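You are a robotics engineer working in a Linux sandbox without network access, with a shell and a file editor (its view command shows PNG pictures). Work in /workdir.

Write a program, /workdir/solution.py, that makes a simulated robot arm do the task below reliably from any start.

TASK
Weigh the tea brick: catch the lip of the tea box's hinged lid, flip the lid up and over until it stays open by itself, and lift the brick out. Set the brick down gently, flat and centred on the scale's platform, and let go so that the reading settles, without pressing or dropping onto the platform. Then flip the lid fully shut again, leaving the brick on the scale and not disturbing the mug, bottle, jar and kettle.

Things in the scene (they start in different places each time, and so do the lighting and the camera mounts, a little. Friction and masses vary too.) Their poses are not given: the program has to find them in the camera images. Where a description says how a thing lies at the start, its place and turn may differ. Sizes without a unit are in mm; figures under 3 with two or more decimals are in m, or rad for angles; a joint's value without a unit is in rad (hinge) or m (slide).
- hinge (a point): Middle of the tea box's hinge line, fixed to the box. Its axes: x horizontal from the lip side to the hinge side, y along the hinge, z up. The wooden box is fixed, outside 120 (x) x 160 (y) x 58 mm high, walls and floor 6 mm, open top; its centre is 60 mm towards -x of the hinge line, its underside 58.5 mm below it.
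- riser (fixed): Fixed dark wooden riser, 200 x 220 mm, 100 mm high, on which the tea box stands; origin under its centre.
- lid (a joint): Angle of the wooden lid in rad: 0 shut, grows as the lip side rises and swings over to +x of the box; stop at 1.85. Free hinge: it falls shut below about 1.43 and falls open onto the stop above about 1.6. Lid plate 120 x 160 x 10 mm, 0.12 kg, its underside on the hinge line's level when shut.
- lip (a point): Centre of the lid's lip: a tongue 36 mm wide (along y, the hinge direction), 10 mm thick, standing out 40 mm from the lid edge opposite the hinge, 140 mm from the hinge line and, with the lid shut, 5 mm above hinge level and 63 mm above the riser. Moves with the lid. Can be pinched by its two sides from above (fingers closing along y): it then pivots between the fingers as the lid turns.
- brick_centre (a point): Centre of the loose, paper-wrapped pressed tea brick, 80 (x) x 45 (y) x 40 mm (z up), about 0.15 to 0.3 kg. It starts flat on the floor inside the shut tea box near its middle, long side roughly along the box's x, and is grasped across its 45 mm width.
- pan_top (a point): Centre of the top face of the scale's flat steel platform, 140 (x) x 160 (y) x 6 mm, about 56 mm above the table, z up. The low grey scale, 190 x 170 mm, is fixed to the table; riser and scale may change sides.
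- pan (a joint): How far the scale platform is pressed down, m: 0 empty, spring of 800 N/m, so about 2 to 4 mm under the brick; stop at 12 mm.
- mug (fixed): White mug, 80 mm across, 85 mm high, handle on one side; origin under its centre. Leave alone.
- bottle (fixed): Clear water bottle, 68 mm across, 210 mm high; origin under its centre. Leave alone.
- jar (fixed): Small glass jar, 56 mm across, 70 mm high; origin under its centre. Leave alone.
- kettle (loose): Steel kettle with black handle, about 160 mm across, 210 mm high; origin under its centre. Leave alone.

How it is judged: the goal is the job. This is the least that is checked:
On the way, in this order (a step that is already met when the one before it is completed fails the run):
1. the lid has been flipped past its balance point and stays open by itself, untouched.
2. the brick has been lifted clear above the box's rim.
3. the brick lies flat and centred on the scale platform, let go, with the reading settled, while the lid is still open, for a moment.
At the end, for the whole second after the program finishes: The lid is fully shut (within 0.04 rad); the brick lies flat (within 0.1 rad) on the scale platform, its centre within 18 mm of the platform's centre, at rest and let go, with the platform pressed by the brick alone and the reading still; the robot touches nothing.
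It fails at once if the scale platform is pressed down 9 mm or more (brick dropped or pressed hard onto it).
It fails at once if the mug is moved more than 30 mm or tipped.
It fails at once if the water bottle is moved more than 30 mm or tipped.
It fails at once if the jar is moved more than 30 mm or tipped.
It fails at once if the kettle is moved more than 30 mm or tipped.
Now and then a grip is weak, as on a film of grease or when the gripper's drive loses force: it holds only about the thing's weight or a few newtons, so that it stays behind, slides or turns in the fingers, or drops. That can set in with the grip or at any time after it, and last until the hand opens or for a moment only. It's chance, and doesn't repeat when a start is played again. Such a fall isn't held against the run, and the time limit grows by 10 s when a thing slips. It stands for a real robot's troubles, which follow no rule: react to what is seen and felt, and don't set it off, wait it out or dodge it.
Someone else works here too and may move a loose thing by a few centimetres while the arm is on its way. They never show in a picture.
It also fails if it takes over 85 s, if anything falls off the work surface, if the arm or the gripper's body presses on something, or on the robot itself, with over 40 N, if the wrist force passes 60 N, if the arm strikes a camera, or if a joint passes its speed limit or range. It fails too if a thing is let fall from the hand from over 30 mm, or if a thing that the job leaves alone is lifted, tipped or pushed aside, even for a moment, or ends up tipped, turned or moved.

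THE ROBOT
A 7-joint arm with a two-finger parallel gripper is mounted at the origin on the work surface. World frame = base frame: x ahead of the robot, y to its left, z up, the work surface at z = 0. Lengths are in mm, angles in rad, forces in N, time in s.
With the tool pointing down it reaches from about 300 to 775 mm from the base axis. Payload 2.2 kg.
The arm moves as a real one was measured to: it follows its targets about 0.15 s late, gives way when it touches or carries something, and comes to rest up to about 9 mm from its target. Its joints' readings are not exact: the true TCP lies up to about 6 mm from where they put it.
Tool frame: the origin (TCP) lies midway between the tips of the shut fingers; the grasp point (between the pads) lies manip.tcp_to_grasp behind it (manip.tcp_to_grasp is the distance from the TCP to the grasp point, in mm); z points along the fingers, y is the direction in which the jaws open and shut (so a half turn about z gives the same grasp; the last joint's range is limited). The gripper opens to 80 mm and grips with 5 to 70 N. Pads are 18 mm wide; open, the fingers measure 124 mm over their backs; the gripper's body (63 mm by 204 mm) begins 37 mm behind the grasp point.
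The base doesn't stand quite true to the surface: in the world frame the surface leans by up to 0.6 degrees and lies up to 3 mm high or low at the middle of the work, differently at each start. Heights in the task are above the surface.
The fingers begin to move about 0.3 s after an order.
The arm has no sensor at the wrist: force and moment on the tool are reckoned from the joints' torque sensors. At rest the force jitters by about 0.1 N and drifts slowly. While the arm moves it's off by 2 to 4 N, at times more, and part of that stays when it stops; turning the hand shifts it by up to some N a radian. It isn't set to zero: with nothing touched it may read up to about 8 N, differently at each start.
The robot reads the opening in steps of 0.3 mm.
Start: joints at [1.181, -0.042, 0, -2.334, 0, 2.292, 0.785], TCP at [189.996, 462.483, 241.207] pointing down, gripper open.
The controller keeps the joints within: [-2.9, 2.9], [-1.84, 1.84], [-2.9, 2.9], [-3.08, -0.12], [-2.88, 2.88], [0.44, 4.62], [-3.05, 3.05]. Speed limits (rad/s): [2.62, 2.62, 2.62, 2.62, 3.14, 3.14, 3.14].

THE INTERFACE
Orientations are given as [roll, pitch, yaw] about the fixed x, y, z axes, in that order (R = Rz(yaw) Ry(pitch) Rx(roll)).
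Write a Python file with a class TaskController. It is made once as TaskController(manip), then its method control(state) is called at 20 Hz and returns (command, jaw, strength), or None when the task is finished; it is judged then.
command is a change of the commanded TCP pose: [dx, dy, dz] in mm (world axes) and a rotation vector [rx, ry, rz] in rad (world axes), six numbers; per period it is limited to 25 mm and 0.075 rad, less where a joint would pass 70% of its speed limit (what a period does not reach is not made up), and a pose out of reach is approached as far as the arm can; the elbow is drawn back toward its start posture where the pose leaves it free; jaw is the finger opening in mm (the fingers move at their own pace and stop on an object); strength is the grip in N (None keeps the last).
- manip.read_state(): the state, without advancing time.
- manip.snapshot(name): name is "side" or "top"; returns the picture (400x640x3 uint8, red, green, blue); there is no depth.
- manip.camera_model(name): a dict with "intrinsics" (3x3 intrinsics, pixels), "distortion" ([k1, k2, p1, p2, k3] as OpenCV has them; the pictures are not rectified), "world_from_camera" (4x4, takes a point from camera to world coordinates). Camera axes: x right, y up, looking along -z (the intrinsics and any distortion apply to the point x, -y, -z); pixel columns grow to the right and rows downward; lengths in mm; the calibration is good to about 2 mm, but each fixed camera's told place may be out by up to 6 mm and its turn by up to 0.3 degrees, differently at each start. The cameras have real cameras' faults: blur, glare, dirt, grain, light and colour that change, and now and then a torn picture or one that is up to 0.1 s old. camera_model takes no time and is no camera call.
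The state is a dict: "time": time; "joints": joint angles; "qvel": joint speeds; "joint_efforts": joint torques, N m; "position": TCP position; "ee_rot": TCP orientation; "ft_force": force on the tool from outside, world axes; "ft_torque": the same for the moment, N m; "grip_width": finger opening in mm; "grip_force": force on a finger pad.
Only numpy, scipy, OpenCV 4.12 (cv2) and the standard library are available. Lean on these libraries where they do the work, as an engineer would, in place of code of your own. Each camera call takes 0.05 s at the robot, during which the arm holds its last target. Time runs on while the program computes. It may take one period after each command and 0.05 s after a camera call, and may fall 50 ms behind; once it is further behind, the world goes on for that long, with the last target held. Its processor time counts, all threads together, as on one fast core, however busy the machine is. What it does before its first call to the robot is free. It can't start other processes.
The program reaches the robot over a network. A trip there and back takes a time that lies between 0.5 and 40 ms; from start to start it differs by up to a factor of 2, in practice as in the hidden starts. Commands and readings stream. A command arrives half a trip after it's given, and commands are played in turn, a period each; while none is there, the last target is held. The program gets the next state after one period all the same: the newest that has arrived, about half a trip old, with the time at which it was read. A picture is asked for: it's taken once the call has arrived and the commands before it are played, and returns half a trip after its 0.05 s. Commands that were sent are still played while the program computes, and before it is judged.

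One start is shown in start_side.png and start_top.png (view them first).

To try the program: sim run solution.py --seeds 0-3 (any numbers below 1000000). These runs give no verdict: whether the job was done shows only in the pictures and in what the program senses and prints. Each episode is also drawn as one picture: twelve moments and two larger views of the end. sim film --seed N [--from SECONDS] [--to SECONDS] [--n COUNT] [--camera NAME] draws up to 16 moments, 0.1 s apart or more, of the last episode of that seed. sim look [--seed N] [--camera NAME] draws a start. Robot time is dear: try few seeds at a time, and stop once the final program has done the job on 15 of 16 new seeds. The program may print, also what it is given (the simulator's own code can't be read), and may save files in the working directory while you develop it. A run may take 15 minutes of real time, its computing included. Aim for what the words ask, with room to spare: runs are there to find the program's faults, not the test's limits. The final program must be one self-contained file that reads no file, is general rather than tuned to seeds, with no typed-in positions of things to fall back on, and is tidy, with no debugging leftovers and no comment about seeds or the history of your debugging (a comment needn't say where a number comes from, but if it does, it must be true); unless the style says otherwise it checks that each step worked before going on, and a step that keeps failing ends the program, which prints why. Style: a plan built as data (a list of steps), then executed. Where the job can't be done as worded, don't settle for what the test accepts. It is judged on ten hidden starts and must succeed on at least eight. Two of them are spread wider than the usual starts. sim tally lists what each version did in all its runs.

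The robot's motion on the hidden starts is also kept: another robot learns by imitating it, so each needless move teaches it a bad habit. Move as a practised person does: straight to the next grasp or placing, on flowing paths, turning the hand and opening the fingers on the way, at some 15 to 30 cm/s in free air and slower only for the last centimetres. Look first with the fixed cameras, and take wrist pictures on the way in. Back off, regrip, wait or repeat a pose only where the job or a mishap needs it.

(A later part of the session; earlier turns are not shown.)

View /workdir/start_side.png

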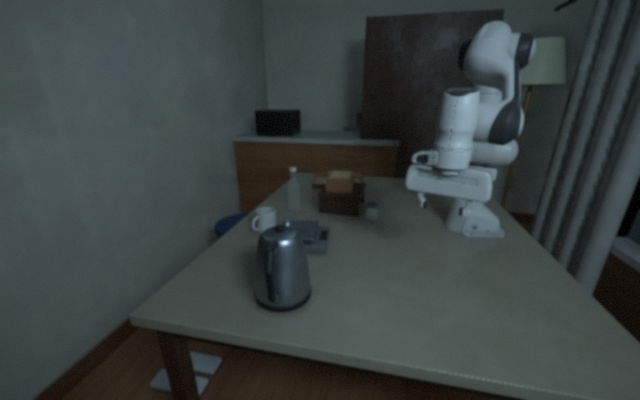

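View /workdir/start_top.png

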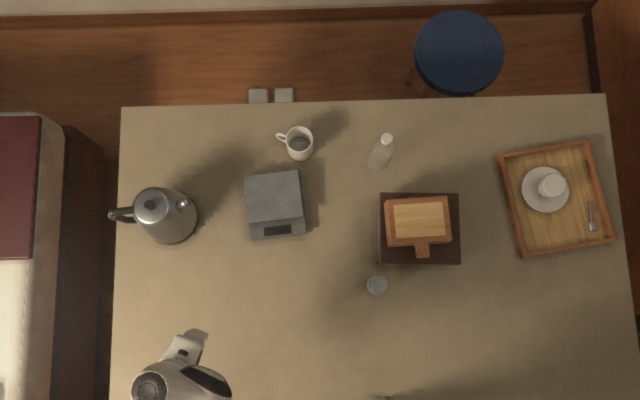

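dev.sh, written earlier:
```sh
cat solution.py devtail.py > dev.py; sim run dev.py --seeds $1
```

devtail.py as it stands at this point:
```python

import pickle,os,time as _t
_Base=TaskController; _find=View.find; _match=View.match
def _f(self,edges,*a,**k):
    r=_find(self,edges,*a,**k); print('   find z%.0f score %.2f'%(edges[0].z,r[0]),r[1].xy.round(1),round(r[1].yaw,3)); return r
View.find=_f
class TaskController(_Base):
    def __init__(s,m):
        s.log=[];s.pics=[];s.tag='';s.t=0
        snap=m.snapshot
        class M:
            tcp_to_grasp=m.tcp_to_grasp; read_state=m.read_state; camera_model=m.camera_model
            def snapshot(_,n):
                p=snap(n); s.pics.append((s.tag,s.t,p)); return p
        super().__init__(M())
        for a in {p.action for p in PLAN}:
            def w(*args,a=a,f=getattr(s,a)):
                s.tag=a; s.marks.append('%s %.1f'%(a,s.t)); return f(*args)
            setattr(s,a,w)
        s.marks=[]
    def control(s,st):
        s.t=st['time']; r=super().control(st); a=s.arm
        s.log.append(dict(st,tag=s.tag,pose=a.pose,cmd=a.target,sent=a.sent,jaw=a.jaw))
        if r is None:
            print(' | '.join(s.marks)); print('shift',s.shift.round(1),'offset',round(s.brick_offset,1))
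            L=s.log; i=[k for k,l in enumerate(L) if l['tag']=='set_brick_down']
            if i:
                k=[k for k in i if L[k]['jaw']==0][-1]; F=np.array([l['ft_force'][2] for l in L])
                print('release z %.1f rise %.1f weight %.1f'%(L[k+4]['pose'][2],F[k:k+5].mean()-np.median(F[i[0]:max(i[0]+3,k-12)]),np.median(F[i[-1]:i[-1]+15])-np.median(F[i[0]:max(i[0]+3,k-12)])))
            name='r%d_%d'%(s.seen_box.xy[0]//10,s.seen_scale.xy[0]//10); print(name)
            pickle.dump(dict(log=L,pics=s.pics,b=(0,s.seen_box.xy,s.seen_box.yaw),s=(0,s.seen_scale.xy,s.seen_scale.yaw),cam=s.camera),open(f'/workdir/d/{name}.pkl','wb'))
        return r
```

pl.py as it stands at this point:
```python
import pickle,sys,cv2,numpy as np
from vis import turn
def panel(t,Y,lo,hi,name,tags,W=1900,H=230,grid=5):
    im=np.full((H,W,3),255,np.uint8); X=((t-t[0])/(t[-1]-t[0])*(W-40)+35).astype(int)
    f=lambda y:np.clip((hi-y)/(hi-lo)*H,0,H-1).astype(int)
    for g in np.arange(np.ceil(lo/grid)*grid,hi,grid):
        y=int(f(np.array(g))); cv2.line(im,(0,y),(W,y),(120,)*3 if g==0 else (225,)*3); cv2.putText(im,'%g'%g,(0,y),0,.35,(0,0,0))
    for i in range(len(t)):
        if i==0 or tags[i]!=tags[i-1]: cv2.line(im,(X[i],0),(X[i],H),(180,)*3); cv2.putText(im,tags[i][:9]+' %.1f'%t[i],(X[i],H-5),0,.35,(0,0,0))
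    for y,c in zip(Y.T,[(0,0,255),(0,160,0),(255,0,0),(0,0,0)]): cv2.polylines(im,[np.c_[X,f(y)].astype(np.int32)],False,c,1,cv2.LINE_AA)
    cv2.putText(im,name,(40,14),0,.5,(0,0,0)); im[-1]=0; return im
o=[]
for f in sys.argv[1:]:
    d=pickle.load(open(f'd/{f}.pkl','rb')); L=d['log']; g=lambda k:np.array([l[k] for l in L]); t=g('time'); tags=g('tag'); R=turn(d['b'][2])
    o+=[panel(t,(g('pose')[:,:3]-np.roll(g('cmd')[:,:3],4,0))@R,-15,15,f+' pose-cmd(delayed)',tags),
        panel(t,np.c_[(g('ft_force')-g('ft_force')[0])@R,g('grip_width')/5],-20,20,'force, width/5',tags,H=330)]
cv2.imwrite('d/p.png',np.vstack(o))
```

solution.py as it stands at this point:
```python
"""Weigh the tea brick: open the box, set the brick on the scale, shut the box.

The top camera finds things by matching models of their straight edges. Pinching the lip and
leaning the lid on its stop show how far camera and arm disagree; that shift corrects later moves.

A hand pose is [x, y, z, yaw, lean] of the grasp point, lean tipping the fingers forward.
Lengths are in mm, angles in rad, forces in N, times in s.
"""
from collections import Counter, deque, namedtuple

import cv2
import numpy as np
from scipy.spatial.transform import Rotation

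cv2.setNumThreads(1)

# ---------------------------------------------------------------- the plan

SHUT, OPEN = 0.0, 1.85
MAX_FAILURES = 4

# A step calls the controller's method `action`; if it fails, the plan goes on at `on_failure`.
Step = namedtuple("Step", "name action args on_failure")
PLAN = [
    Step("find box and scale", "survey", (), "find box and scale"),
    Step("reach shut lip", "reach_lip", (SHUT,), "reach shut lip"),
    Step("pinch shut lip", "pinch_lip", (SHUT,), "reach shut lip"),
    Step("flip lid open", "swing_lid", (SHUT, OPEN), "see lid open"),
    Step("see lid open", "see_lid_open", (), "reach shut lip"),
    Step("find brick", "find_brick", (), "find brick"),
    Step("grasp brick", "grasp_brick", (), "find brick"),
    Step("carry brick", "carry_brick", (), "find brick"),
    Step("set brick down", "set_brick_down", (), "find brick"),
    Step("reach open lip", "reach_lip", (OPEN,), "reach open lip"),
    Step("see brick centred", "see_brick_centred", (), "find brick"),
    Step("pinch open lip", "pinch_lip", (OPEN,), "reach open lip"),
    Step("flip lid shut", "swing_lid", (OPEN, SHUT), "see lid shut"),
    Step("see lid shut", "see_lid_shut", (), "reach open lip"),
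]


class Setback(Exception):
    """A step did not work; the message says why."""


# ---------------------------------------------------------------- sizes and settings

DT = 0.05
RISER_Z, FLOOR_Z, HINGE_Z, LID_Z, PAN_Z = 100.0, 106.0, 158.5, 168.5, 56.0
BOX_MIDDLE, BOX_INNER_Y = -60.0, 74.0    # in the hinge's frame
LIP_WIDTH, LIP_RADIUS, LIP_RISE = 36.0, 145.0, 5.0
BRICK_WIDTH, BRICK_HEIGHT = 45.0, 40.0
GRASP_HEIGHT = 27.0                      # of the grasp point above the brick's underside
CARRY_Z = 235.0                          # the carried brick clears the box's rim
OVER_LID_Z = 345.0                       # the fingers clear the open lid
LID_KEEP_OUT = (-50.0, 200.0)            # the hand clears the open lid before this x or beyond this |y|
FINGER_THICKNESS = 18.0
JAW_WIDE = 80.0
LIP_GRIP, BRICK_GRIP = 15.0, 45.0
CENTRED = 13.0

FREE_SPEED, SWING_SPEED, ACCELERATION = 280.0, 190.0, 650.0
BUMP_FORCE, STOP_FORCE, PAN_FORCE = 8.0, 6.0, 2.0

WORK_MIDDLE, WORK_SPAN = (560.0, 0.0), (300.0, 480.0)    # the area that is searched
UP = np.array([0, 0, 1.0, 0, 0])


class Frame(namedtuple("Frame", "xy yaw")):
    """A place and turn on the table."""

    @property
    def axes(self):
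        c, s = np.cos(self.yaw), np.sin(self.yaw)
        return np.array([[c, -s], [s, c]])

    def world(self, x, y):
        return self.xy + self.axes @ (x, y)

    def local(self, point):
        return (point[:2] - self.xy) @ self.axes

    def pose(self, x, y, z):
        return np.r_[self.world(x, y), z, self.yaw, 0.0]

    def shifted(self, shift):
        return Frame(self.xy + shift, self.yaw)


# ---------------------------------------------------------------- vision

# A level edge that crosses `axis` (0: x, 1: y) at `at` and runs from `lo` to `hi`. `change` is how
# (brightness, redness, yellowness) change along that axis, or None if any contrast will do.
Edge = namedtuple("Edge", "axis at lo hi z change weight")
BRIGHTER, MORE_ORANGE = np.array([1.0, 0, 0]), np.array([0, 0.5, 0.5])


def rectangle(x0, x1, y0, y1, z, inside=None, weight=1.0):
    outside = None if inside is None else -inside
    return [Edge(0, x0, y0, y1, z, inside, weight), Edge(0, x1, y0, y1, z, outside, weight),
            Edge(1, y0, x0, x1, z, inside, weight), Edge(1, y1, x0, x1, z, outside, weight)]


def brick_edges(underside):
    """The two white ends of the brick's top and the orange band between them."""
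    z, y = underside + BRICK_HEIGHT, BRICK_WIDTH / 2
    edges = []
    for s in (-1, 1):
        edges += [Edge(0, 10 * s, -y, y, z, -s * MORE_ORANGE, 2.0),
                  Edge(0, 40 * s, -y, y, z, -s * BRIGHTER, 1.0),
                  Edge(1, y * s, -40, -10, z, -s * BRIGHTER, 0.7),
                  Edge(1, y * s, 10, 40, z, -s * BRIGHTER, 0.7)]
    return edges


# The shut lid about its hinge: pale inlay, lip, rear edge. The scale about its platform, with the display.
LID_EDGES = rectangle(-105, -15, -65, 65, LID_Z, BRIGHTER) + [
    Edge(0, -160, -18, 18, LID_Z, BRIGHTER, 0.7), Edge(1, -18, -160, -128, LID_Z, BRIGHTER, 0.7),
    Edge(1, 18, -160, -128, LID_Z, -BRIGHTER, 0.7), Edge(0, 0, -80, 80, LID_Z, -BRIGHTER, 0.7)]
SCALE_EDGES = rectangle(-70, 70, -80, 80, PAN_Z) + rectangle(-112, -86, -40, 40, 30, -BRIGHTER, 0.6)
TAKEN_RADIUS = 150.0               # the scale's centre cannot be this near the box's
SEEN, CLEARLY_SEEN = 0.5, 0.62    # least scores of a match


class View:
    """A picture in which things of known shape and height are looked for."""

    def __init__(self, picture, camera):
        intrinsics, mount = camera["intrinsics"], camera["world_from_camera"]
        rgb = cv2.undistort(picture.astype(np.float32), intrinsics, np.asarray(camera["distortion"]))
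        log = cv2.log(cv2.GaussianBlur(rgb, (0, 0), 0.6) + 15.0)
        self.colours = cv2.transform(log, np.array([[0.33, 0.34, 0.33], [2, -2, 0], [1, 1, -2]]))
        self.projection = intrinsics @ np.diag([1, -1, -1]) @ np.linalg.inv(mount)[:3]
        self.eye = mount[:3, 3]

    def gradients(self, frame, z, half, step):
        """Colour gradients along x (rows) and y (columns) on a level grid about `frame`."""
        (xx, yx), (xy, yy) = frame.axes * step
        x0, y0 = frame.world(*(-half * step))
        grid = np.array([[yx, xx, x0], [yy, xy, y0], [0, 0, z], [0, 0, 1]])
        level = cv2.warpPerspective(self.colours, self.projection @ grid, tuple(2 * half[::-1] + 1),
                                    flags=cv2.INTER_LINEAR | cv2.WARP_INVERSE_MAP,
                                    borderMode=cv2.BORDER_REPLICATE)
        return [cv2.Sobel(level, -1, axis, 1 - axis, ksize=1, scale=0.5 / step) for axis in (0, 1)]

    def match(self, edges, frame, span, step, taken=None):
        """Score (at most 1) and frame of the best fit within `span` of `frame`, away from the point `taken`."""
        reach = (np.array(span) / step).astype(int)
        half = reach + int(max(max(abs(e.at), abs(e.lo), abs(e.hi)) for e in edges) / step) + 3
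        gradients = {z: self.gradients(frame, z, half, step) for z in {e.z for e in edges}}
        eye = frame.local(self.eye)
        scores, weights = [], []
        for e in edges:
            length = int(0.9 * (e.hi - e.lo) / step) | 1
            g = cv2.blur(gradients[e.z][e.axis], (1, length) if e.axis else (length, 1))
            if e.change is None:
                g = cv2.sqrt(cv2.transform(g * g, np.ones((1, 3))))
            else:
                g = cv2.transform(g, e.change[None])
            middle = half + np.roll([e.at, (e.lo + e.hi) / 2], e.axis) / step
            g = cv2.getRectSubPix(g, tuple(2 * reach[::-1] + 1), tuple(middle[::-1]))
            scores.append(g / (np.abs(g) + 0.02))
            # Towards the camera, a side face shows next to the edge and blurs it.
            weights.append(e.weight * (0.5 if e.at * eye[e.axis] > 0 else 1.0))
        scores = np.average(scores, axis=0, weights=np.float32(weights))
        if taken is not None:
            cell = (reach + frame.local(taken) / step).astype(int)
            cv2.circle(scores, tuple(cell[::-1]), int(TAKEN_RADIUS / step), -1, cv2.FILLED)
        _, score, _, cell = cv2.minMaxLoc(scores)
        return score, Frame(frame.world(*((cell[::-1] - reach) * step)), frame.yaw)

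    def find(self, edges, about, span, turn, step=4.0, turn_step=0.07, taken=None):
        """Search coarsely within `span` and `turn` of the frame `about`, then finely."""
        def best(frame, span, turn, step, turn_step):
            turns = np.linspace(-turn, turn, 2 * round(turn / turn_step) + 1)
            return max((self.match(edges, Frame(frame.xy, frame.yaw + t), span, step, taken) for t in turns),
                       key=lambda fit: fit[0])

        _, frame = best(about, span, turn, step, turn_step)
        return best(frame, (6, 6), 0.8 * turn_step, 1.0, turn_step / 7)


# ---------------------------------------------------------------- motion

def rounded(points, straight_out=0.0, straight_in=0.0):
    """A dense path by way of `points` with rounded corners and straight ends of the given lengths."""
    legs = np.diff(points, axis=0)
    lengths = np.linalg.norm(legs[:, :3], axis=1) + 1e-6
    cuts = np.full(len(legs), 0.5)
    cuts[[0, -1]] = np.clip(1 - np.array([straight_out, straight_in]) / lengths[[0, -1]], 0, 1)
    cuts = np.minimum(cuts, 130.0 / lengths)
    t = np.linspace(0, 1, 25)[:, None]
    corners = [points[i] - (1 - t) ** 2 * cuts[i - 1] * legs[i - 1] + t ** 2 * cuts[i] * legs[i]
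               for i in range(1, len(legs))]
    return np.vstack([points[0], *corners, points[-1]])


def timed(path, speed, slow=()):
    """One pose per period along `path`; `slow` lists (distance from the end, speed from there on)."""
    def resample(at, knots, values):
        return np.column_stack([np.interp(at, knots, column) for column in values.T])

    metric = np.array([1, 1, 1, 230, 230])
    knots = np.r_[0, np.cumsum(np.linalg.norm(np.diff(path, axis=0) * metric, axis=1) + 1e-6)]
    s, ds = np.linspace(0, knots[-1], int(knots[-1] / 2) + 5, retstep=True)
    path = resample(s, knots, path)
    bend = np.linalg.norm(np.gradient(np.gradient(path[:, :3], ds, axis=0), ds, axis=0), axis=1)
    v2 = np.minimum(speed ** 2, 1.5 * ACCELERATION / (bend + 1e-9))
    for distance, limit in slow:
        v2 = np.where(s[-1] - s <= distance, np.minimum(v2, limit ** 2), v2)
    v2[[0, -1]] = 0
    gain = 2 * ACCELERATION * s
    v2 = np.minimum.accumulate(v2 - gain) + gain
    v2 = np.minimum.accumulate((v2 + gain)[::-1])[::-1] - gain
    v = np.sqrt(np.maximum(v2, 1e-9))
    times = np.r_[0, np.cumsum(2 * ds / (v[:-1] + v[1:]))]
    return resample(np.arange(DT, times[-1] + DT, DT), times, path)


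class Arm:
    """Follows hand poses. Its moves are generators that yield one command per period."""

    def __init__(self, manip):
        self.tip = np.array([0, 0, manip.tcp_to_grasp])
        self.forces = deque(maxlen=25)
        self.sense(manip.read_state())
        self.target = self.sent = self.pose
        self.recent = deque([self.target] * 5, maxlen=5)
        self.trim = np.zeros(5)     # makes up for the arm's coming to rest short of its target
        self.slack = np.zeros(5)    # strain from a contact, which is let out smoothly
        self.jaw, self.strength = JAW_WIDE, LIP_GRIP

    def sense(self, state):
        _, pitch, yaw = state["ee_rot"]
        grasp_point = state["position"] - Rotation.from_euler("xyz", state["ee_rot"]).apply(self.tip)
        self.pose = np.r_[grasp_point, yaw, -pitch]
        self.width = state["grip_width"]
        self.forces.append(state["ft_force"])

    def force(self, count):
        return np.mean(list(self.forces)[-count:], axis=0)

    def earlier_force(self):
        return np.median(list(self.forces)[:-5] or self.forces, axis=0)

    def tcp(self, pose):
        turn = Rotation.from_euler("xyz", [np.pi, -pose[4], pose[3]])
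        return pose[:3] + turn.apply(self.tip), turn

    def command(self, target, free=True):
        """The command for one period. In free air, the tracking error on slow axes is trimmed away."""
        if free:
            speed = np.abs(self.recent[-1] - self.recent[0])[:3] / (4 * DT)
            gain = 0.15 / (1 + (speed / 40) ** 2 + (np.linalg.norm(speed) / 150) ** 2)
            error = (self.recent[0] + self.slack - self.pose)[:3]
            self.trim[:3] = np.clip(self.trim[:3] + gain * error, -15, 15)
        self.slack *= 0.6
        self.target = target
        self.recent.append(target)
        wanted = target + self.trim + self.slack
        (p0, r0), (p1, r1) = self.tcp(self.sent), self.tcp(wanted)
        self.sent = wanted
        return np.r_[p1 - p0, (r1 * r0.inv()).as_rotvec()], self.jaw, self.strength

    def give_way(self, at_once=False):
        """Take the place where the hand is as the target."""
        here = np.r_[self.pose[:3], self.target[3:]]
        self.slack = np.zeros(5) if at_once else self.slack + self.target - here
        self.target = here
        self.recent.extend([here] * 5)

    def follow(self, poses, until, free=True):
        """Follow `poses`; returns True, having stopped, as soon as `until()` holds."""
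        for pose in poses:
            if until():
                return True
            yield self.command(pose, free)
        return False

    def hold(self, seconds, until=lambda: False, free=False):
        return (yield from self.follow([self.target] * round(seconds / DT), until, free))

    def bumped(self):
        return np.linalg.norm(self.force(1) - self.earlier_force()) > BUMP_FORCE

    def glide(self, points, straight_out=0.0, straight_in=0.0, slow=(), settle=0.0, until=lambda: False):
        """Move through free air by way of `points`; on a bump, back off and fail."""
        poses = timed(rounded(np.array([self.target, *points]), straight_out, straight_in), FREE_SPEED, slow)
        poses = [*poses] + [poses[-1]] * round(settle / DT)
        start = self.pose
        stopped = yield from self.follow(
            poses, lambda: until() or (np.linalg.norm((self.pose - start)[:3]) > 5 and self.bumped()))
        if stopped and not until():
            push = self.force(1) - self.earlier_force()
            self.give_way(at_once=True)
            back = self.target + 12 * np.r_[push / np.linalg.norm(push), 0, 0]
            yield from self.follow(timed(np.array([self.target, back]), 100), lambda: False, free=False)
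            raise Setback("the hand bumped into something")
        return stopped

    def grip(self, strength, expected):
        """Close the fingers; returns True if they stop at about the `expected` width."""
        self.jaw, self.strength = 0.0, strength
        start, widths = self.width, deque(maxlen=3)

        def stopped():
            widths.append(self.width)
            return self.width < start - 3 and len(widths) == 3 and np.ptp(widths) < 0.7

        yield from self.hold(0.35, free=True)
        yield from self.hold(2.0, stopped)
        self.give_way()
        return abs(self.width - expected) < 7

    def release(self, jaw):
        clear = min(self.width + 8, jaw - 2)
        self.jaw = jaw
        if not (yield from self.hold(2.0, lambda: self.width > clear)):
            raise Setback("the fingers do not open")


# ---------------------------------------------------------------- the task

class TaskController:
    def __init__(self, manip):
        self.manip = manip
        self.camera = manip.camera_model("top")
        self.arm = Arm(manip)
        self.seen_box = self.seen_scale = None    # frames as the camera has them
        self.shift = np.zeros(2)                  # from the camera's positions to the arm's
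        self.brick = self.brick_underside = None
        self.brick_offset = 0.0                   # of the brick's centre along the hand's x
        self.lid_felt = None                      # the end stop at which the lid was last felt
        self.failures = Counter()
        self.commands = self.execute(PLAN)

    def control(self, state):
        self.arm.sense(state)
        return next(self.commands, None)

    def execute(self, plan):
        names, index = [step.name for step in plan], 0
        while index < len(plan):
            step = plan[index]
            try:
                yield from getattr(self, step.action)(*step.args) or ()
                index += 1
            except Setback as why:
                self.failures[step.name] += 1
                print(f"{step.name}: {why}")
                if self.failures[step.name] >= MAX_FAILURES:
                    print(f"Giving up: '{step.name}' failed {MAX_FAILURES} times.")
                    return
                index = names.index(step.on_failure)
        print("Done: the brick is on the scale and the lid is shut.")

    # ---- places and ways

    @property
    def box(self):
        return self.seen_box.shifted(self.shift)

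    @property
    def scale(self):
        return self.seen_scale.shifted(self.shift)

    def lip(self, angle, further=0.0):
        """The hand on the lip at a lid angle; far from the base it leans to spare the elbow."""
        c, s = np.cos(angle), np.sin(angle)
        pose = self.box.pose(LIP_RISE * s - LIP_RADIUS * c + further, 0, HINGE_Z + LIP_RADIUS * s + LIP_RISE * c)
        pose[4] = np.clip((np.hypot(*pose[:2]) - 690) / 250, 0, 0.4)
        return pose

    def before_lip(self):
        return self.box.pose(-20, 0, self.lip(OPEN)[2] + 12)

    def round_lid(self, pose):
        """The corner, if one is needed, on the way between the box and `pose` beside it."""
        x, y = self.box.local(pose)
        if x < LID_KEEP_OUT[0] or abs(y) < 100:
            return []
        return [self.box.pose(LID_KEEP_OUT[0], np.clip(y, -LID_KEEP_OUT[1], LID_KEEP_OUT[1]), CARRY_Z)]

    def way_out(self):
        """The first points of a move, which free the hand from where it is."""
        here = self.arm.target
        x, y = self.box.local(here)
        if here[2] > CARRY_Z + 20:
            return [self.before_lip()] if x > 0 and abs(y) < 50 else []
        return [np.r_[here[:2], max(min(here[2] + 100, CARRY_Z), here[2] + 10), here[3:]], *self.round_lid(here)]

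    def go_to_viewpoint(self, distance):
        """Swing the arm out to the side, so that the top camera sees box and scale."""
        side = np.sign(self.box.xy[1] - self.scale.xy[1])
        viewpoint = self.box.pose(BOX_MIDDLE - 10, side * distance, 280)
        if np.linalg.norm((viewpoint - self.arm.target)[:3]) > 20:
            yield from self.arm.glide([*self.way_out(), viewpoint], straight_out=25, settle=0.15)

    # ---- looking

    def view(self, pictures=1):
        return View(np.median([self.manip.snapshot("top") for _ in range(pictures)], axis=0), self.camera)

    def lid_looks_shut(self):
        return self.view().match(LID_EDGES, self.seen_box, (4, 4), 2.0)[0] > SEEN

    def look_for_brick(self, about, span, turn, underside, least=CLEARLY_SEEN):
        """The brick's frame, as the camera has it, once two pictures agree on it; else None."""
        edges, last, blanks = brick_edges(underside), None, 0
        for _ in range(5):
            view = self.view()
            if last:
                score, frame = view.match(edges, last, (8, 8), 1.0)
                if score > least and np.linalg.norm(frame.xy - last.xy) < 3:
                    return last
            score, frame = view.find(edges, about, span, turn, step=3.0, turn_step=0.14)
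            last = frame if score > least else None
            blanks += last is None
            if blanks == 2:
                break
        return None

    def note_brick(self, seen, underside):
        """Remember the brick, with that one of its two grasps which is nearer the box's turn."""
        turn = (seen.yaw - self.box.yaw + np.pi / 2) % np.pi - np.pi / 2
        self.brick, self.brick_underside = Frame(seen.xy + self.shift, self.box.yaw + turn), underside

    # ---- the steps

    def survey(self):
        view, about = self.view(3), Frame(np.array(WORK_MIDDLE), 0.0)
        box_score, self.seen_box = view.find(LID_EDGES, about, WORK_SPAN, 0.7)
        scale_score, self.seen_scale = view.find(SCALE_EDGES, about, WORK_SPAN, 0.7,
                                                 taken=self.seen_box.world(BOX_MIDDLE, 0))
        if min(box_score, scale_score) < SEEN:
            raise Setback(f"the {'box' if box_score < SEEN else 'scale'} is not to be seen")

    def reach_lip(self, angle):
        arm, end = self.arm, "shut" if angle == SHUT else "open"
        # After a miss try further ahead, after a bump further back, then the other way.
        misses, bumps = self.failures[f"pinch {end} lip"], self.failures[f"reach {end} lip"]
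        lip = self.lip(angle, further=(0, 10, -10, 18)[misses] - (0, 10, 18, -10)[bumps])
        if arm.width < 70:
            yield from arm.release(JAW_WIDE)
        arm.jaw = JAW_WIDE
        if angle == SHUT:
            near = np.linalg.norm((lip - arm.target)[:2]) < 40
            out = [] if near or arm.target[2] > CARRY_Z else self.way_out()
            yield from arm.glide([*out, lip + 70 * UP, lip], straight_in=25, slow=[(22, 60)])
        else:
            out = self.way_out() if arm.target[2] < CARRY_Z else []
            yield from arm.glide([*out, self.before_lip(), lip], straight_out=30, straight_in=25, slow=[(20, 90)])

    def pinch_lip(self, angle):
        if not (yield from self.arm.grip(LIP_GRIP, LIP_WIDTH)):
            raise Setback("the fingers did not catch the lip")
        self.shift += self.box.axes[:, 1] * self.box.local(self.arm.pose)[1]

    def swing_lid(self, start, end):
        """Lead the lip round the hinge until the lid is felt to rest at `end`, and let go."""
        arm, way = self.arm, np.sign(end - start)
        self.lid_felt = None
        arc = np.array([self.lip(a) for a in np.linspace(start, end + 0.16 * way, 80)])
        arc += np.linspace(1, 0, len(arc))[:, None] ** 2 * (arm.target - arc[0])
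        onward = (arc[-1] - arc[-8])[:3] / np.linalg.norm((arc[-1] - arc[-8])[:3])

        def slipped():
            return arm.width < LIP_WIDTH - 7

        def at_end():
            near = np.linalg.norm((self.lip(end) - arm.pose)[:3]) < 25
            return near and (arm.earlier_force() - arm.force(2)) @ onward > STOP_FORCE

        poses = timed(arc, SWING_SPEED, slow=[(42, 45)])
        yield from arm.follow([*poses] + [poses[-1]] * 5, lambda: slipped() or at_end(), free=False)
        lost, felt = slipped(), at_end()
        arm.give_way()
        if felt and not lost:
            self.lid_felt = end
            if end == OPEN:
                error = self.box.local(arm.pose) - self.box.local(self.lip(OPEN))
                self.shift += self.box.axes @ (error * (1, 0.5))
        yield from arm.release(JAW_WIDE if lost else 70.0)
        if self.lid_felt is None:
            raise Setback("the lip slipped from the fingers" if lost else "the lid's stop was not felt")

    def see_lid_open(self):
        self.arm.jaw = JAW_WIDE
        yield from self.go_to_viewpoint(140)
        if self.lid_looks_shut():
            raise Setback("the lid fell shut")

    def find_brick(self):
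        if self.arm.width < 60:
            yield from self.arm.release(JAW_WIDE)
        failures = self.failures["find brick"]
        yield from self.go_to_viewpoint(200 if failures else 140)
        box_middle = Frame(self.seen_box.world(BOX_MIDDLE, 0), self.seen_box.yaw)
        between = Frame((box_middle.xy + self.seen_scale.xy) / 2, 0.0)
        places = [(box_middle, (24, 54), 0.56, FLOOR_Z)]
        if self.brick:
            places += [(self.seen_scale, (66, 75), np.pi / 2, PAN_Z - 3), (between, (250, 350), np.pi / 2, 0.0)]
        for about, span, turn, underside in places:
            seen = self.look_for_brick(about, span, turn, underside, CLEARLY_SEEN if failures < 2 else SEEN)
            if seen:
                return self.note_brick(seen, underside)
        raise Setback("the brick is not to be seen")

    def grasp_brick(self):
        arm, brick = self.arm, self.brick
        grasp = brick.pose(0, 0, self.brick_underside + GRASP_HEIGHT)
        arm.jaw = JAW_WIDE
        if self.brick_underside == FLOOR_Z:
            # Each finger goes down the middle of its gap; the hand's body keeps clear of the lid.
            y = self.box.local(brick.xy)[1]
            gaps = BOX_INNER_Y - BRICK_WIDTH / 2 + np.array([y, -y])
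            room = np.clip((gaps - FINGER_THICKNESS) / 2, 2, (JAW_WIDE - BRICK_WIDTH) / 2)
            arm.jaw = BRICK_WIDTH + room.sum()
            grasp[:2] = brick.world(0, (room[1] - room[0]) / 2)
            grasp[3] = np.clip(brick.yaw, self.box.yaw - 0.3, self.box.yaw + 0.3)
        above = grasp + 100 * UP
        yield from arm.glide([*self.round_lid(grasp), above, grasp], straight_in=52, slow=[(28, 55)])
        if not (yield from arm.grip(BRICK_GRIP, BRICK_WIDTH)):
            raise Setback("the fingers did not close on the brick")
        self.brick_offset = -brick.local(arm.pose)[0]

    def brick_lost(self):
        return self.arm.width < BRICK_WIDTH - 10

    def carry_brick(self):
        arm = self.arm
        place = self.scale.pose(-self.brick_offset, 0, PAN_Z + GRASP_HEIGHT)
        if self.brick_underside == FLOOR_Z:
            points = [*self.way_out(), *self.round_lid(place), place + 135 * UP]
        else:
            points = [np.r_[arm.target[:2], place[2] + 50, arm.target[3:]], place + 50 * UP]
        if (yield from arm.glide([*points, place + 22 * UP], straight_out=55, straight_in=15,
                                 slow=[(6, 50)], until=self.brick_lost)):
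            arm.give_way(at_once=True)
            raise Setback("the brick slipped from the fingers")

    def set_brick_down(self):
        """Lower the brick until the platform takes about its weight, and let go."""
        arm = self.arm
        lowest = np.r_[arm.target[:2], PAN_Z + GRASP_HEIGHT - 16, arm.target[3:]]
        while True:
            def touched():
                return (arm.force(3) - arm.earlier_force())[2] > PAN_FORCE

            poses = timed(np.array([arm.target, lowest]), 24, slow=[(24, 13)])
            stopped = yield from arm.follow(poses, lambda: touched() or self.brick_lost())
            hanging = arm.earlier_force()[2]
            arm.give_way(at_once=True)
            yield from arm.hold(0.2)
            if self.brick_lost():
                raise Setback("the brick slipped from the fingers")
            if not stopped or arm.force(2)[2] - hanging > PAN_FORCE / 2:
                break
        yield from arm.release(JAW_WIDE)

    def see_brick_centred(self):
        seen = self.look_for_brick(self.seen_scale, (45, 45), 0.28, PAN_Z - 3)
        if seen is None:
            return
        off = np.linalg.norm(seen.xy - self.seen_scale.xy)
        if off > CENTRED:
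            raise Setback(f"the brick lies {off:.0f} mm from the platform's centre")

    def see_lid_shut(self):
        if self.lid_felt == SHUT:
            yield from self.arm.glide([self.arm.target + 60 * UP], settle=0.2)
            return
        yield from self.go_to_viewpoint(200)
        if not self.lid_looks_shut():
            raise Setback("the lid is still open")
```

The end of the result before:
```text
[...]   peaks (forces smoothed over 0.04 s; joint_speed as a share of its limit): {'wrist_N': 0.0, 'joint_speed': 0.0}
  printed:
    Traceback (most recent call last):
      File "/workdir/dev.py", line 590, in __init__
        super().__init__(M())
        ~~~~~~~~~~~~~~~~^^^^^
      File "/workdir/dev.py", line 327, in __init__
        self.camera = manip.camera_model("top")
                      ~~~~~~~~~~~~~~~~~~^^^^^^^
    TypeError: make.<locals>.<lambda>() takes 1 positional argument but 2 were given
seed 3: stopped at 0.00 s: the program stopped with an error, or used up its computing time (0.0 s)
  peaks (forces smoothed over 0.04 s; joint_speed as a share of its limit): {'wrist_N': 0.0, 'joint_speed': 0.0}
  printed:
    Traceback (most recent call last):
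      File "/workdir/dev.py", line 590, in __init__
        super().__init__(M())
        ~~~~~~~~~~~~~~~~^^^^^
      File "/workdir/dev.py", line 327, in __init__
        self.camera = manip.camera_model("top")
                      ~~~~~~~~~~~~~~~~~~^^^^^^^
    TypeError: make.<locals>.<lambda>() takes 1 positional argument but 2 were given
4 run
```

```bash
cd /workdir; sed -i 's/read_state=m.read_state; camera_model=m.camera_model/read_state=staticmethod(m.read_state); camera_model=staticmethod(m.camera_model)/' devtail.py; sh dev.sh 0-3
```

```text
seed 0: ran (24.22 s, 0.38 s of it while the program computed)
  peaks (forces smoothed over 0.04 s; joint_speed as a share of its limit): {'wrist_N': 15.25, 'joint_speed': 0.29}
  printed:
       find z168 score 0.72 [585. 208.] -0.009
       find z56 score 0.73 [ 596.4 -200.9] 0.159
       find z146 score 0.79 [520.  215.9] 0.093
       find z93 score 0.72 [ 597.1 -198.8] 0.159
    Done: the brick is on the scale and the lid is shut.
    survey 0.0 | reach_lip 0.0 | pinch_lip 3.0 | swing_lid 3.9 | see_lid_open 6.4 | find_brick 7.8 | grasp_brick 7.8 | carry_brick 10.4 | set_brick_down 13.1 | reach_lip 15.7 | see_brick_centred 18.4 | pinch_lip 18.4 | swing_lid 19.4 | see_lid_shut 22.1
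    shift [-7.  -5.6] offset -0.2
    release z 79.9 rise 3.3 weight 1.6
    r58_59
seed 1: ran (25.31 s, 0.35 s of it while the program computed)
  peaks (forces smoothed over 0.04 s; joint_speed as a share of its limit): {'wrist_N': 13.89, 'joint_speed': 0.34}
  printed:
       find z168 score 0.74 [ 659.  -153.5] 0.061
       find z56 score 0.72 [632.8 237.5] -0.051
       find z146 score 0.74 [ 600.6 -163.3] -0.042
       find z93 score 0.70 [632.7 235.5] -0.07
    Done: the brick is on the scale and the lid is shut.
    survey 0.0 | reach_lip 0.0 | pinch_lip 4.1 | swing_lid 5.0 | see_lid_open 7.7 | find_brick 9.1 | grasp_brick 9.1 | carry_brick 11.8 | set_brick_down 14.4 | reach_lip 16.7 | see_brick_centred 19.4 | pinch_lip 19.4 | swing_lid 20.4 | see_lid_shut 23.1
    shift [  5.5 -14.7] offset 0.1
    release z 83.5 rise 2.3 weight 2.8
    r65_63
seed 2: ran (23.59 s, 0.49 s of it while the program computed)
  peaks (forces smoothed over 0.04 s; joint_speed as a share of its limit): {'wrist_N': 14.31, 'joint_speed': 0.33}
  printed:
       find z168 score 0.78 [682.4 159.5] -0.149
       find z56 score 0.75 [ 594.4 -104.6] -0.261
       find z146 score 0.80 [624.1 166.4] -0.028
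       find z93 score 0.74 [ 594.9 -102.7] -0.299
    Done: the brick is on the scale and the lid is shut.
    survey 0.0 | reach_lip 0.0 | pinch_lip 3.5 | swing_lid 4.4 | see_lid_open 6.9 | find_brick 8.3 | grasp_brick 8.3 | carry_brick 10.9 | set_brick_down 13.2 | reach_lip 15.4 | see_brick_centred 17.7 | pinch_lip 17.7 | swing_lid 18.7 | see_lid_shut 21.4
    shift [-8.2 -5.5] offset -0.3
    release z 84.3 rise 1.7 weight 2.9
    r68_59
seed 3: ran (25.83 s, 0.43 s of it while the program computed)
  peaks (forces smoothed over 0.04 s; joint_speed as a share of its limit): {'wrist_N': 13.36, 'joint_speed': 0.33}
  printed:
       find z168 score 0.76 [ 622. -277.] -0.019
       find z56 score 0.73 [573.7 212.8] -0.191
       find z146 score 0.78 [ 562.2 -266.8] -0.075
       find z93 score 0.75 [572.5 212. ] -0.191
    Done: the brick is on the scale and the lid is shut.
    survey 0.0 | reach_lip 0.0 | pinch_lip 4.5 | swing_lid 5.4 | see_lid_open 8.0 | find_brick 9.4 | grasp_brick 9.4 | carry_brick 12.0 | set_brick_down 14.9 | reach_lip 17.0 | see_brick_centred 19.9 | pinch_lip 19.9 | swing_lid 21.0 | see_lid_shut 23.7
    shift [1.1 1.3] offset -0.8
    release z 85.3 rise 1.4 weight 2.7
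    r62_57
seed 0 drawn, picture: /workdir/pics/film_27_0.png
seed 1 drawn, picture: /workdir/pics/film_27_1.png
seed 2 drawn, picture: /workdir/pics/film_27_2.png
seed 3 drawn, picture: /workdir/pics/film_27_3.png
4 run
```

View /workdir/pics/film_27_2.png

```bash
cd /workdir; cat >> pl.py <<'E'
E
sed -i "s/panel(t,np.c_\[(g('ft_force')/panel(t,np.c_[np.gradient(g('pose')[:,:3],t,axis=0)@R,np.linalg.norm(np.gradient(g('pose')[:,:3],t,axis=0),axis=1)],-320,320,'vel',tags,grid=100),panel(t,np.c_[(g('ft_force')/" pl.py; python3 pl.py r58_59 r68_59
```

View /workdir/d/p.png

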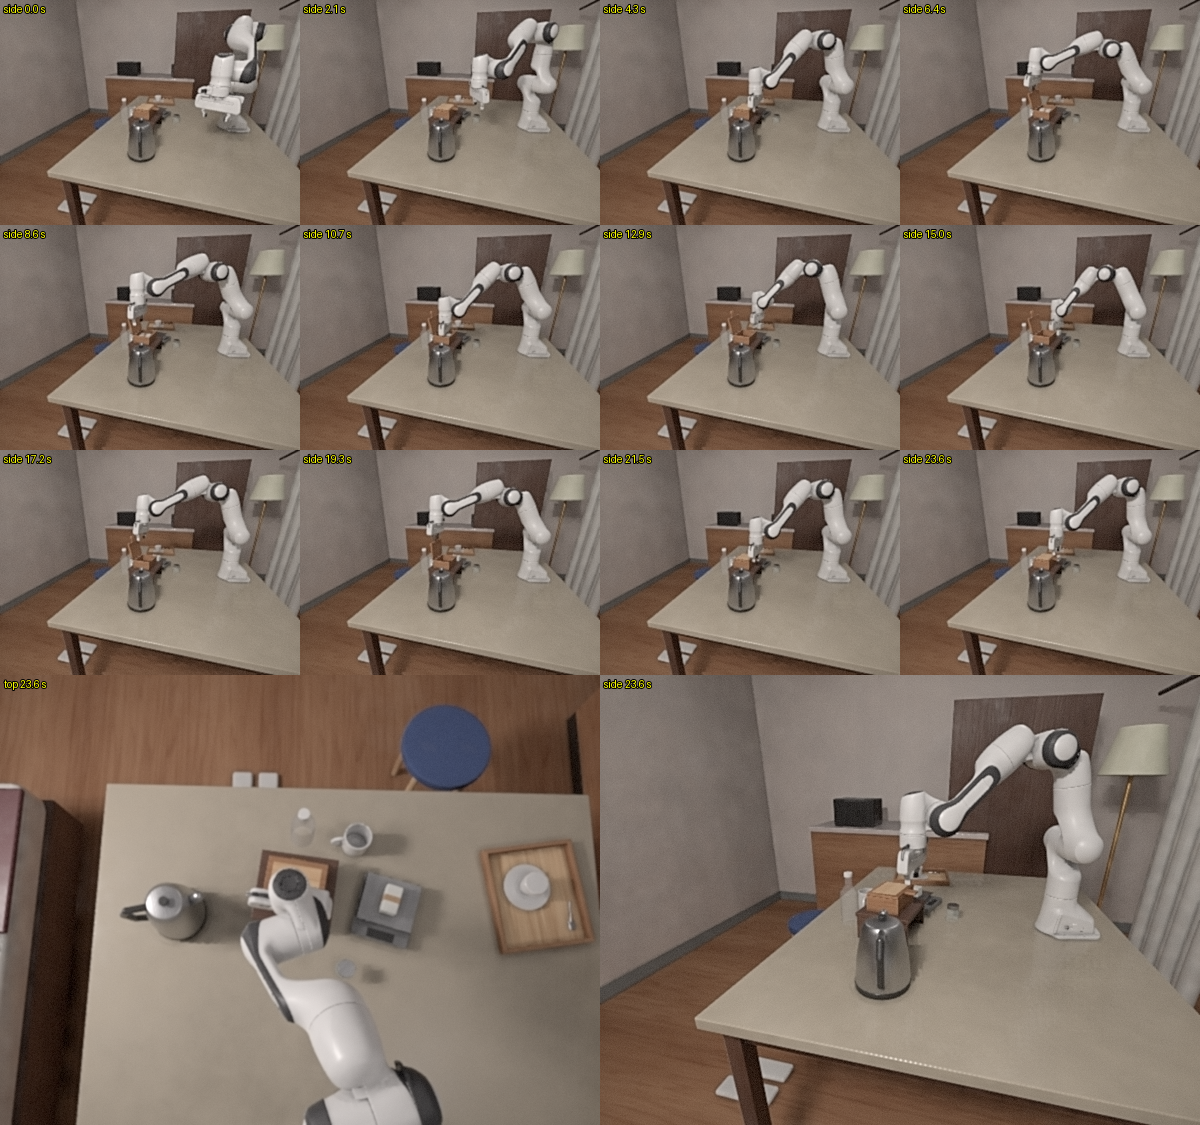

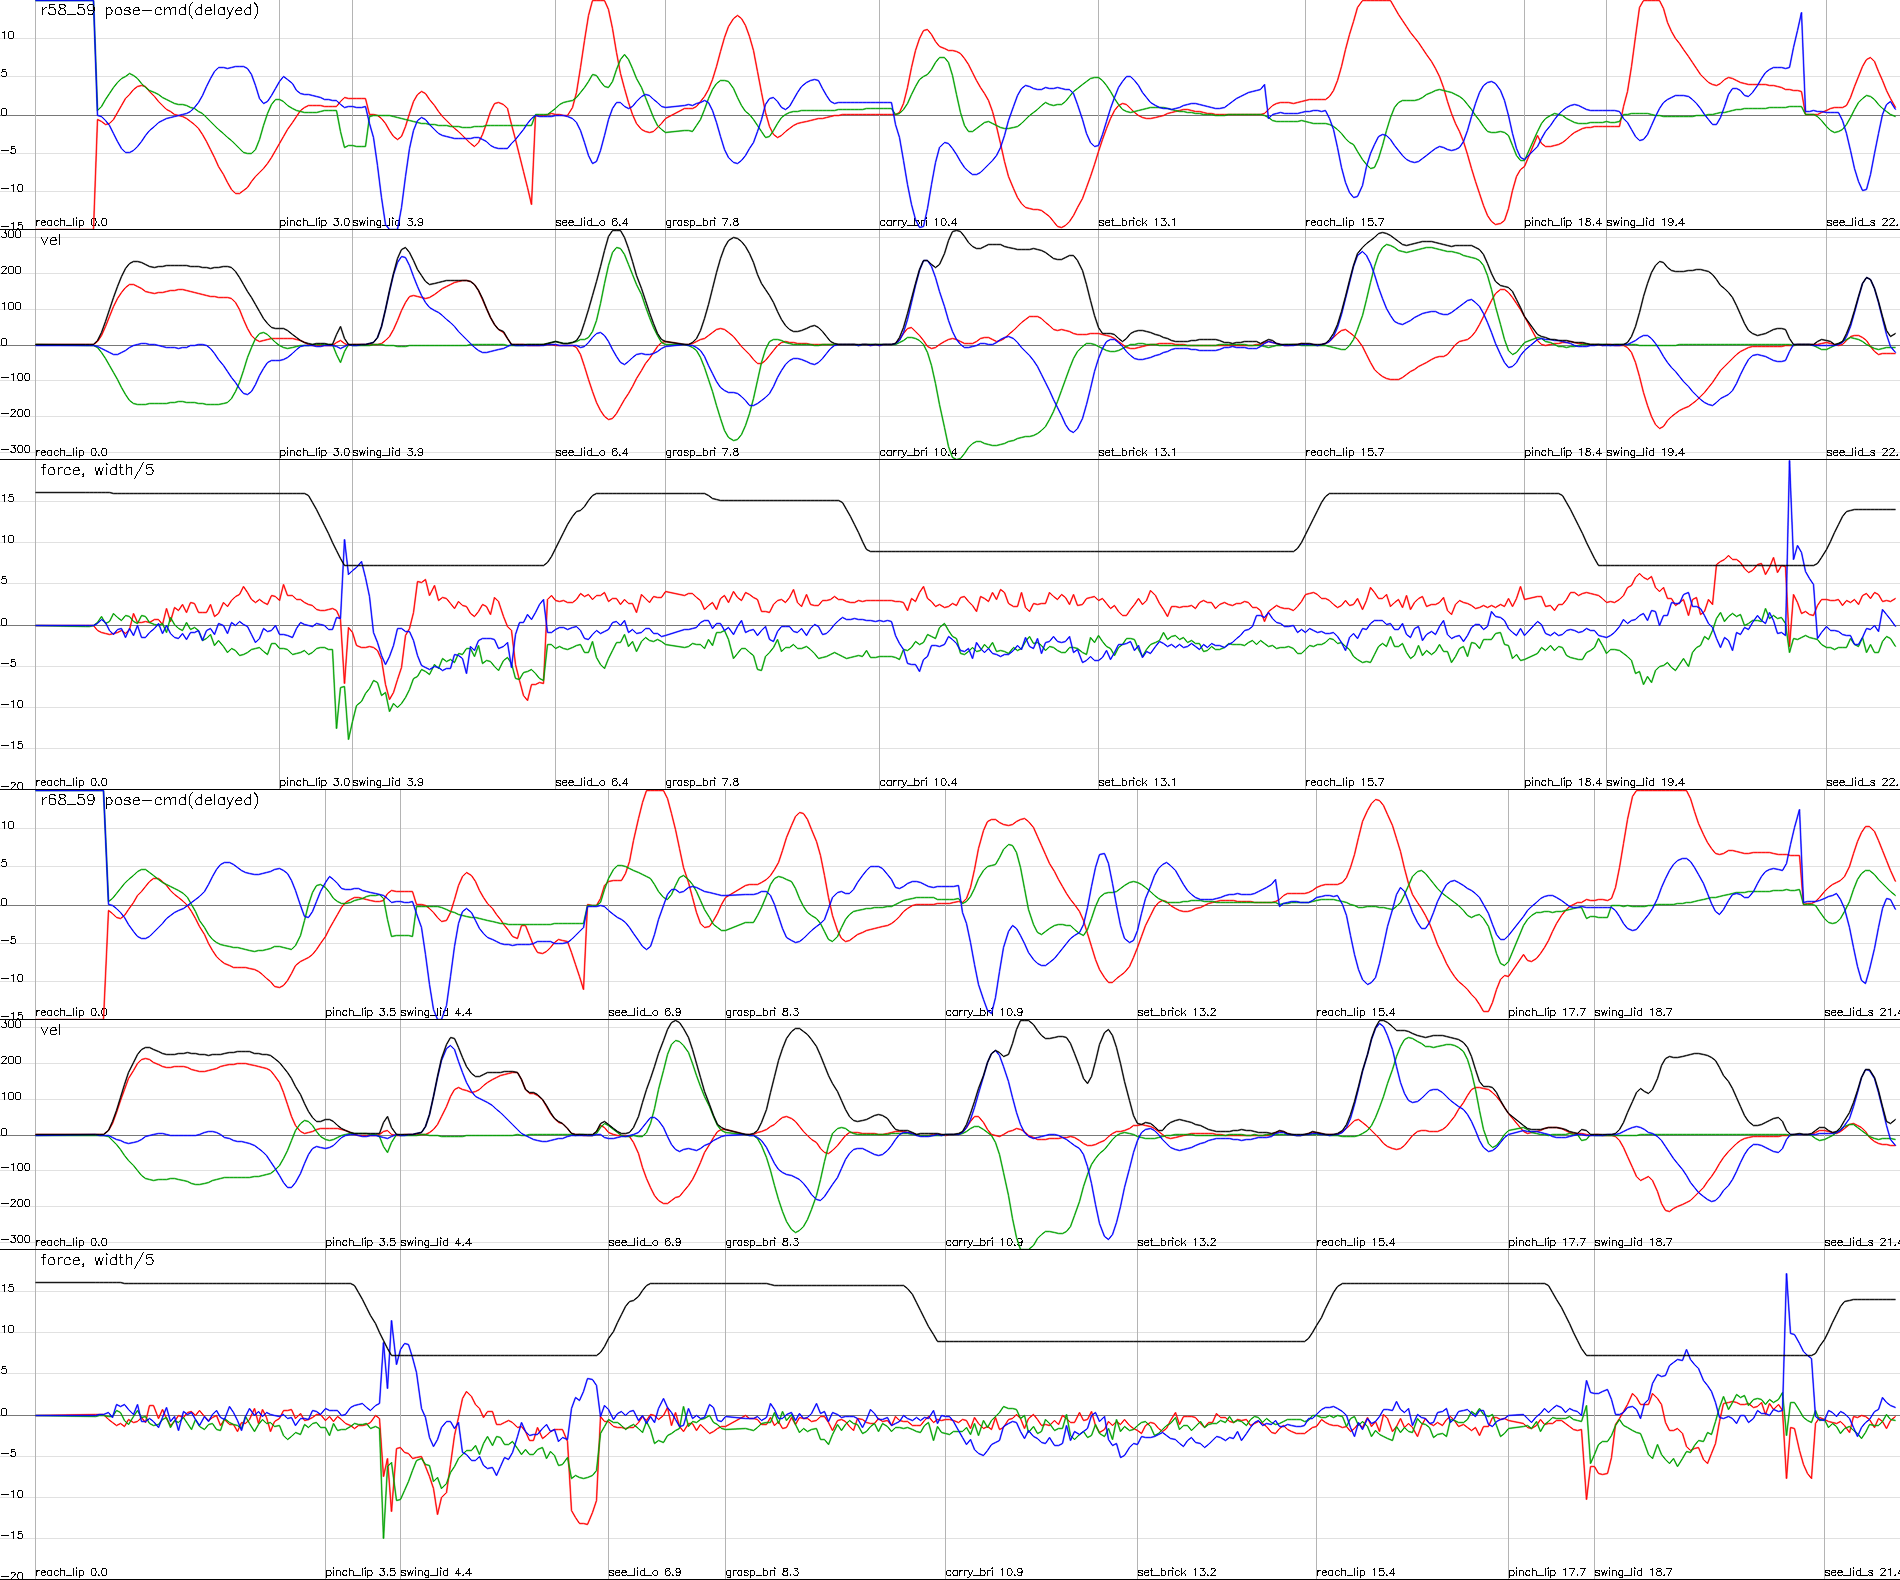

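```bash
cd /workdir; cat > ed.py <<'E'
s=open('solution.py').read()
def R(a,b):
    global s
    assert s.count(a)==1,(a,s.count(a)); s=s.replace(a,b); open('solution.py','w').write(s)
E
python3 - <<'E'
from ed import R
R('''        self.give_way()
        return abs(''','''        self.give_way()
        # The next move goes the other way, so the joints' friction will no longer need this trim.
        self.slack, self.trim = self.slack + self.trim, np.zeros(5)
        return abs(''')
R("280.0, 190.0, 650.0","270.0, 190.0, 550.0")
R("8.0, 6.0, 2.0","8.0, 6.0, 2.4")
R("lowest]), 24,","lowest]), 20,")
R("slow=[(6, 50)]","slow=[(10, 60)]")
R("arm.release(JAW_WIDE if lost else 70.0)","arm.release()")
R('''    def release(self, jaw):
        clear = min(self.width + 8, jaw - 2)
        self.jaw = jaw''','''    def release(self):
        clear = min(max(self.width, LIP_WIDTH) + 8, JAW_WIDE - 2)
        self.jaw = JAW_WIDE''')
import ed
ed.s=ed.s.replace("release(JAW_WIDE)","release()")
R('''        self.arm.jaw = JAW_WIDE
        yield from self.go_to_viewpoint(140)''','''        yield from self.go_to_viewpoint(140)''')
E
sh dev.sh 4-13 | grep -v -e drawn -e 'z168' -e z56
```

```text
seed 4: ran (30.83 s, 0.4 s of it while the program computed)
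  peaks (forces smoothed over 0.04 s; joint_speed as a share of its limit): {'wrist_N': 14.24, 'joint_speed': 0.29}
  printed:
       find z146 score 0.81 [558.3 158.4] -0.019
    carry brick: the brick slipped from the fingers
       find z146 score 0.81 [561.3 157.3] -0.019
       find z93 score 0.71 [ 523.  -283.6] -0.219
    Done: the brick is on the scale and the lid is shut.
    survey 0.0 | reach_lip 0.0 | pinch_lip 3.4 | swing_lid 4.3 | see_lid_open 7.0 | find_brick 8.5 | grasp_brick 8.5 | carry_brick 11.1 | find_brick 11.7 | grasp_brick 13.9 | carry_brick 16.6 | set_brick_down 19.5 | reach_lip 21.9 | see_brick_centred 24.7 | pinch_lip 24.7 | swing_lid 25.7 | see_lid_shut 28.6
    shift [ 3.4 -3. ] offset -0.9
    release z 83.8 rise 2.6 weight 2.5
    r61_52
seed 5: ran (25.93 s, 0.47 s of it while the program computed)
  peaks (forces smoothed over 0.04 s; joint_speed as a share of its limit): {'wrist_N': 16.45, 'joint_speed': 0.34}
  printed:
       find z146 score 0.77 [ 599.5 -183.1] -0.126
       find z93 score 0.75 [508.7  92.8] -0.271
    Done: the brick is on the scale and the lid is shut.
    survey 0.0 | reach_lip 0.0 | pinch_lip 4.5 | swing_lid 5.3 | see_lid_open 8.4 | find_brick 9.9 | grasp_brick 9.9 | carry_brick 12.7 | set_brick_down 15.1 | reach_lip 17.4 | see_brick_centred 19.9 | pinch_lip 19.9 | swing_lid 20.9 | see_lid_shut 23.7
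    shift [ 8.1 -8.1] offset -1.5
    release z 84.2 rise 3.1 weight 1.2
    r65_50
seed 6: ran (25.23 s, 0.4 s of it while the program computed)
  peaks (forces smoothed over 0.04 s; joint_speed as a share of its limit): {'wrist_N': 14.45, 'joint_speed': 0.33}
  printed:
       find z146 score 0.79 [632.5 140.3] -0.369
       find z93 score 0.71 [662.6 -94.5] -0.107
    Done: the brick is on the scale and the lid is shut.
    survey 0.0 | reach_lip 0.0 | pinch_lip 3.6 | swing_lid 4.5 | see_lid_open 7.4 | find_brick 8.9 | grasp_brick 8.9 | carry_brick 11.6 | set_brick_down 14.1 | reach_lip 16.8 | see_brick_centred 19.2 | pinch_lip 19.2 | swing_lid 20.3 | see_lid_shut 23.0
    shift [ 1.1 -2. ] offset -0.4
    release z 81.0 rise 3.2 weight 2.0
    r68_65
seed 7: ran (26.6 s, 0.39 s of it while the program computed)
  peaks (forces smoothed over 0.04 s; joint_speed as a share of its limit): {'wrist_N': 17.25, 'joint_speed': 0.29}
  printed:
       find z146 score 0.78 [ 441.7 -231.8] -0.014
       find z93 score 0.76 [561.2 306. ] 0.21
    Done: the brick is on the scale and the lid is shut.
    survey 0.0 | reach_lip 0.0 | pinch_lip 4.3 | swing_lid 5.2 | see_lid_open 8.0 | find_brick 9.4 | grasp_brick 9.4 | carry_brick 12.2 | set_brick_down 15.6 | reach_lip 17.3 | see_brick_centred 20.7 | pinch_lip 20.7 | swing_lid 21.7 | see_lid_shut 24.4
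    shift [ 3.2 -3.4] offset 0.2
    release z 92.9 rise 2.4 weight 0.9
    r50_56
seed 8: ran (24.97 s, 0.42 s of it while the program computed)
  peaks (forces smoothed over 0.04 s; joint_speed as a share of its limit): {'wrist_N': 14.03, 'joint_speed': 0.3}
  printed:
       find z146 score 0.81 [419.  336.4] -0.126
       find z93 score 0.69 [ 575.8 -146.4] -0.023
    Done: the brick is on the scale and the lid is shut.
    survey 0.0 | reach_lip 0.0 | pinch_lip 2.8 | swing_lid 3.7 | see_lid_open 6.4 | find_brick 7.8 | grasp_brick 7.8 | carry_brick 10.5 | set_brick_down 13.7 | reach_lip 15.9 | see_brick_centred 19.1 | pinch_lip 19.1 | swing_lid 20.1 | see_lid_shut 22.8
    shift [1.9 0.1] offset 0.1
    release z 84.7 rise 1.2 weight 1.2
    r48_57
seed 9: ran (25.95 s, 0.47 s of it while the program computed)
  peaks (forces smoothed over 0.04 s; joint_speed as a share of its limit): {'wrist_N': 15.61, 'joint_speed': 0.28}
  printed:
       find z146 score 0.80 [ 493.2 -178.5] -0.159
       find z93 score 0.76 [649.8  89.3] 0.224
    Done: the brick is on the scale and the lid is shut.
    survey 0.0 | reach_lip 0.0 | pinch_lip 4.3 | swing_lid 5.2 | see_lid_open 7.8 | find_brick 9.3 | grasp_brick 9.3 | carry_brick 12.0 | set_brick_down 14.7 | reach_lip 17.4 | see_brick_centred 20.0 | pinch_lip 20.0 | swing_lid 21.0 | see_lid_shut 23.7
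    shift [-6.8 -4.6] offset -0.4
    release z 79.6 rise 3.3 weight 2.5
    r54_64
seed 10: ran (26.87 s, 0.38 s of it while the program computed)
  peaks (forces smoothed over 0.04 s; joint_speed as a share of its limit): {'wrist_N': 14.26, 'joint_speed': 0.31}
  printed:
       find z146 score 0.78 [611.1 277.4] -0.201
       find z93 score 0.69 [ 517.4 -294.3] 0.219
    Done: the brick is on the scale and the lid is shut.
    survey 0.0 | reach_lip 0.0 | pinch_lip 3.3 | swing_lid 4.2 | see_lid_open 7.0 | find_brick 8.6 | grasp_brick 8.6 | carry_brick 11.2 | set_brick_down 14.7 | reach_lip 17.4 | see_brick_centred 20.8 | pinch_lip 20.8 | swing_lid 21.9 | see_lid_shut 24.7
    shift [-2.1 -2.9] offset -1.0
    release z 80.3 rise 3.8 weight 2.0
    r66_51
seed 11: ran (22.5 s, 0.41 s of it while the program computed)
  peaks (forces smoothed over 0.04 s; joint_speed as a share of its limit): {'wrist_N': 16.91, 'joint_speed': 0.37}
  printed:
    see lid open: the hand bumped into something
    reach shut lip: the hand bumped into something
    pinch shut lip: the fingers did not catch the lip
    pinch shut lip: the fingers did not catch the lip
    pinch shut lip: the fingers did not catch the lip
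    pinch shut lip: the fingers did not catch the lip
    Giving up: 'pinch shut lip' failed 4 times.
    survey 0.0 | reach_lip 0.0 | pinch_lip 3.0 | swing_lid 3.9 | see_lid_open 6.9 | reach_lip 7.5 | reach_lip 8.3 | pinch_lip 9.9 | reach_lip 11.2 | pinch_lip 13.2 | reach_lip 14.5 | pinch_lip 16.5 | reach_lip 17.8 | pinch_lip 19.9
    shift [12.2 -1.8] offset 0.0
    r56_49
seed 12: ran (27.05 s, 0.23 s of it while the program computed)
  peaks (forces smoothed over 0.04 s; joint_speed as a share of its limit): {'wrist_N': 15.06, 'joint_speed': 0.34}
  printed:
       find z146 score 0.79 [ 630.2 -175.4] -0.28
       find z93 score 0.73 [596.7 234.4] -0.238
    Done: the brick is on the scale and the lid is shut.
    survey 0.0 | reach_lip 0.0 | pinch_lip 4.3 | swing_lid 5.2 | see_lid_open 8.0 | find_brick 9.5 | grasp_brick 9.5 | carry_brick 12.2 | set_brick_down 15.1 | reach_lip 18.1 | see_brick_centred 20.9 | pinch_lip 20.9 | swing_lid 22.0 | see_lid_shut 24.8
    shift [-5.7 -4.3] offset -1.5
    release z 77.2 rise 4.4 weight 1.0
    r69_59
seed 13: ran (25.58 s, 0.36 s of it while the program computed)
  peaks (forces smoothed over 0.04 s; joint_speed as a share of its limit): {'wrist_N': 15.65, 'joint_speed': 0.3}
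  printed:
       find z146 score 0.78 [ 521.6 -105.1] -0.247
       find z93 score 0.69 [487.9 241.3] -0.299
    Done: the brick is on the scale and the lid is shut.
    survey 0.0 | reach_lip 0.0 | pinch_lip 4.0 | swing_lid 4.9 | see_lid_open 7.7 | find_brick 9.1 | grasp_brick 9.1 | carry_brick 11.9 | set_brick_down 14.5 | reach_lip 16.9 | see_brick_centred 19.6 | pinch_lip 19.6 | swing_lid 20.6 | see_lid_shut 23.4
    shift [-3.5 -5.8] offset -1.6
    release z 82.3 rise 3.8 weight 2.2
    r57_48
10 run
```

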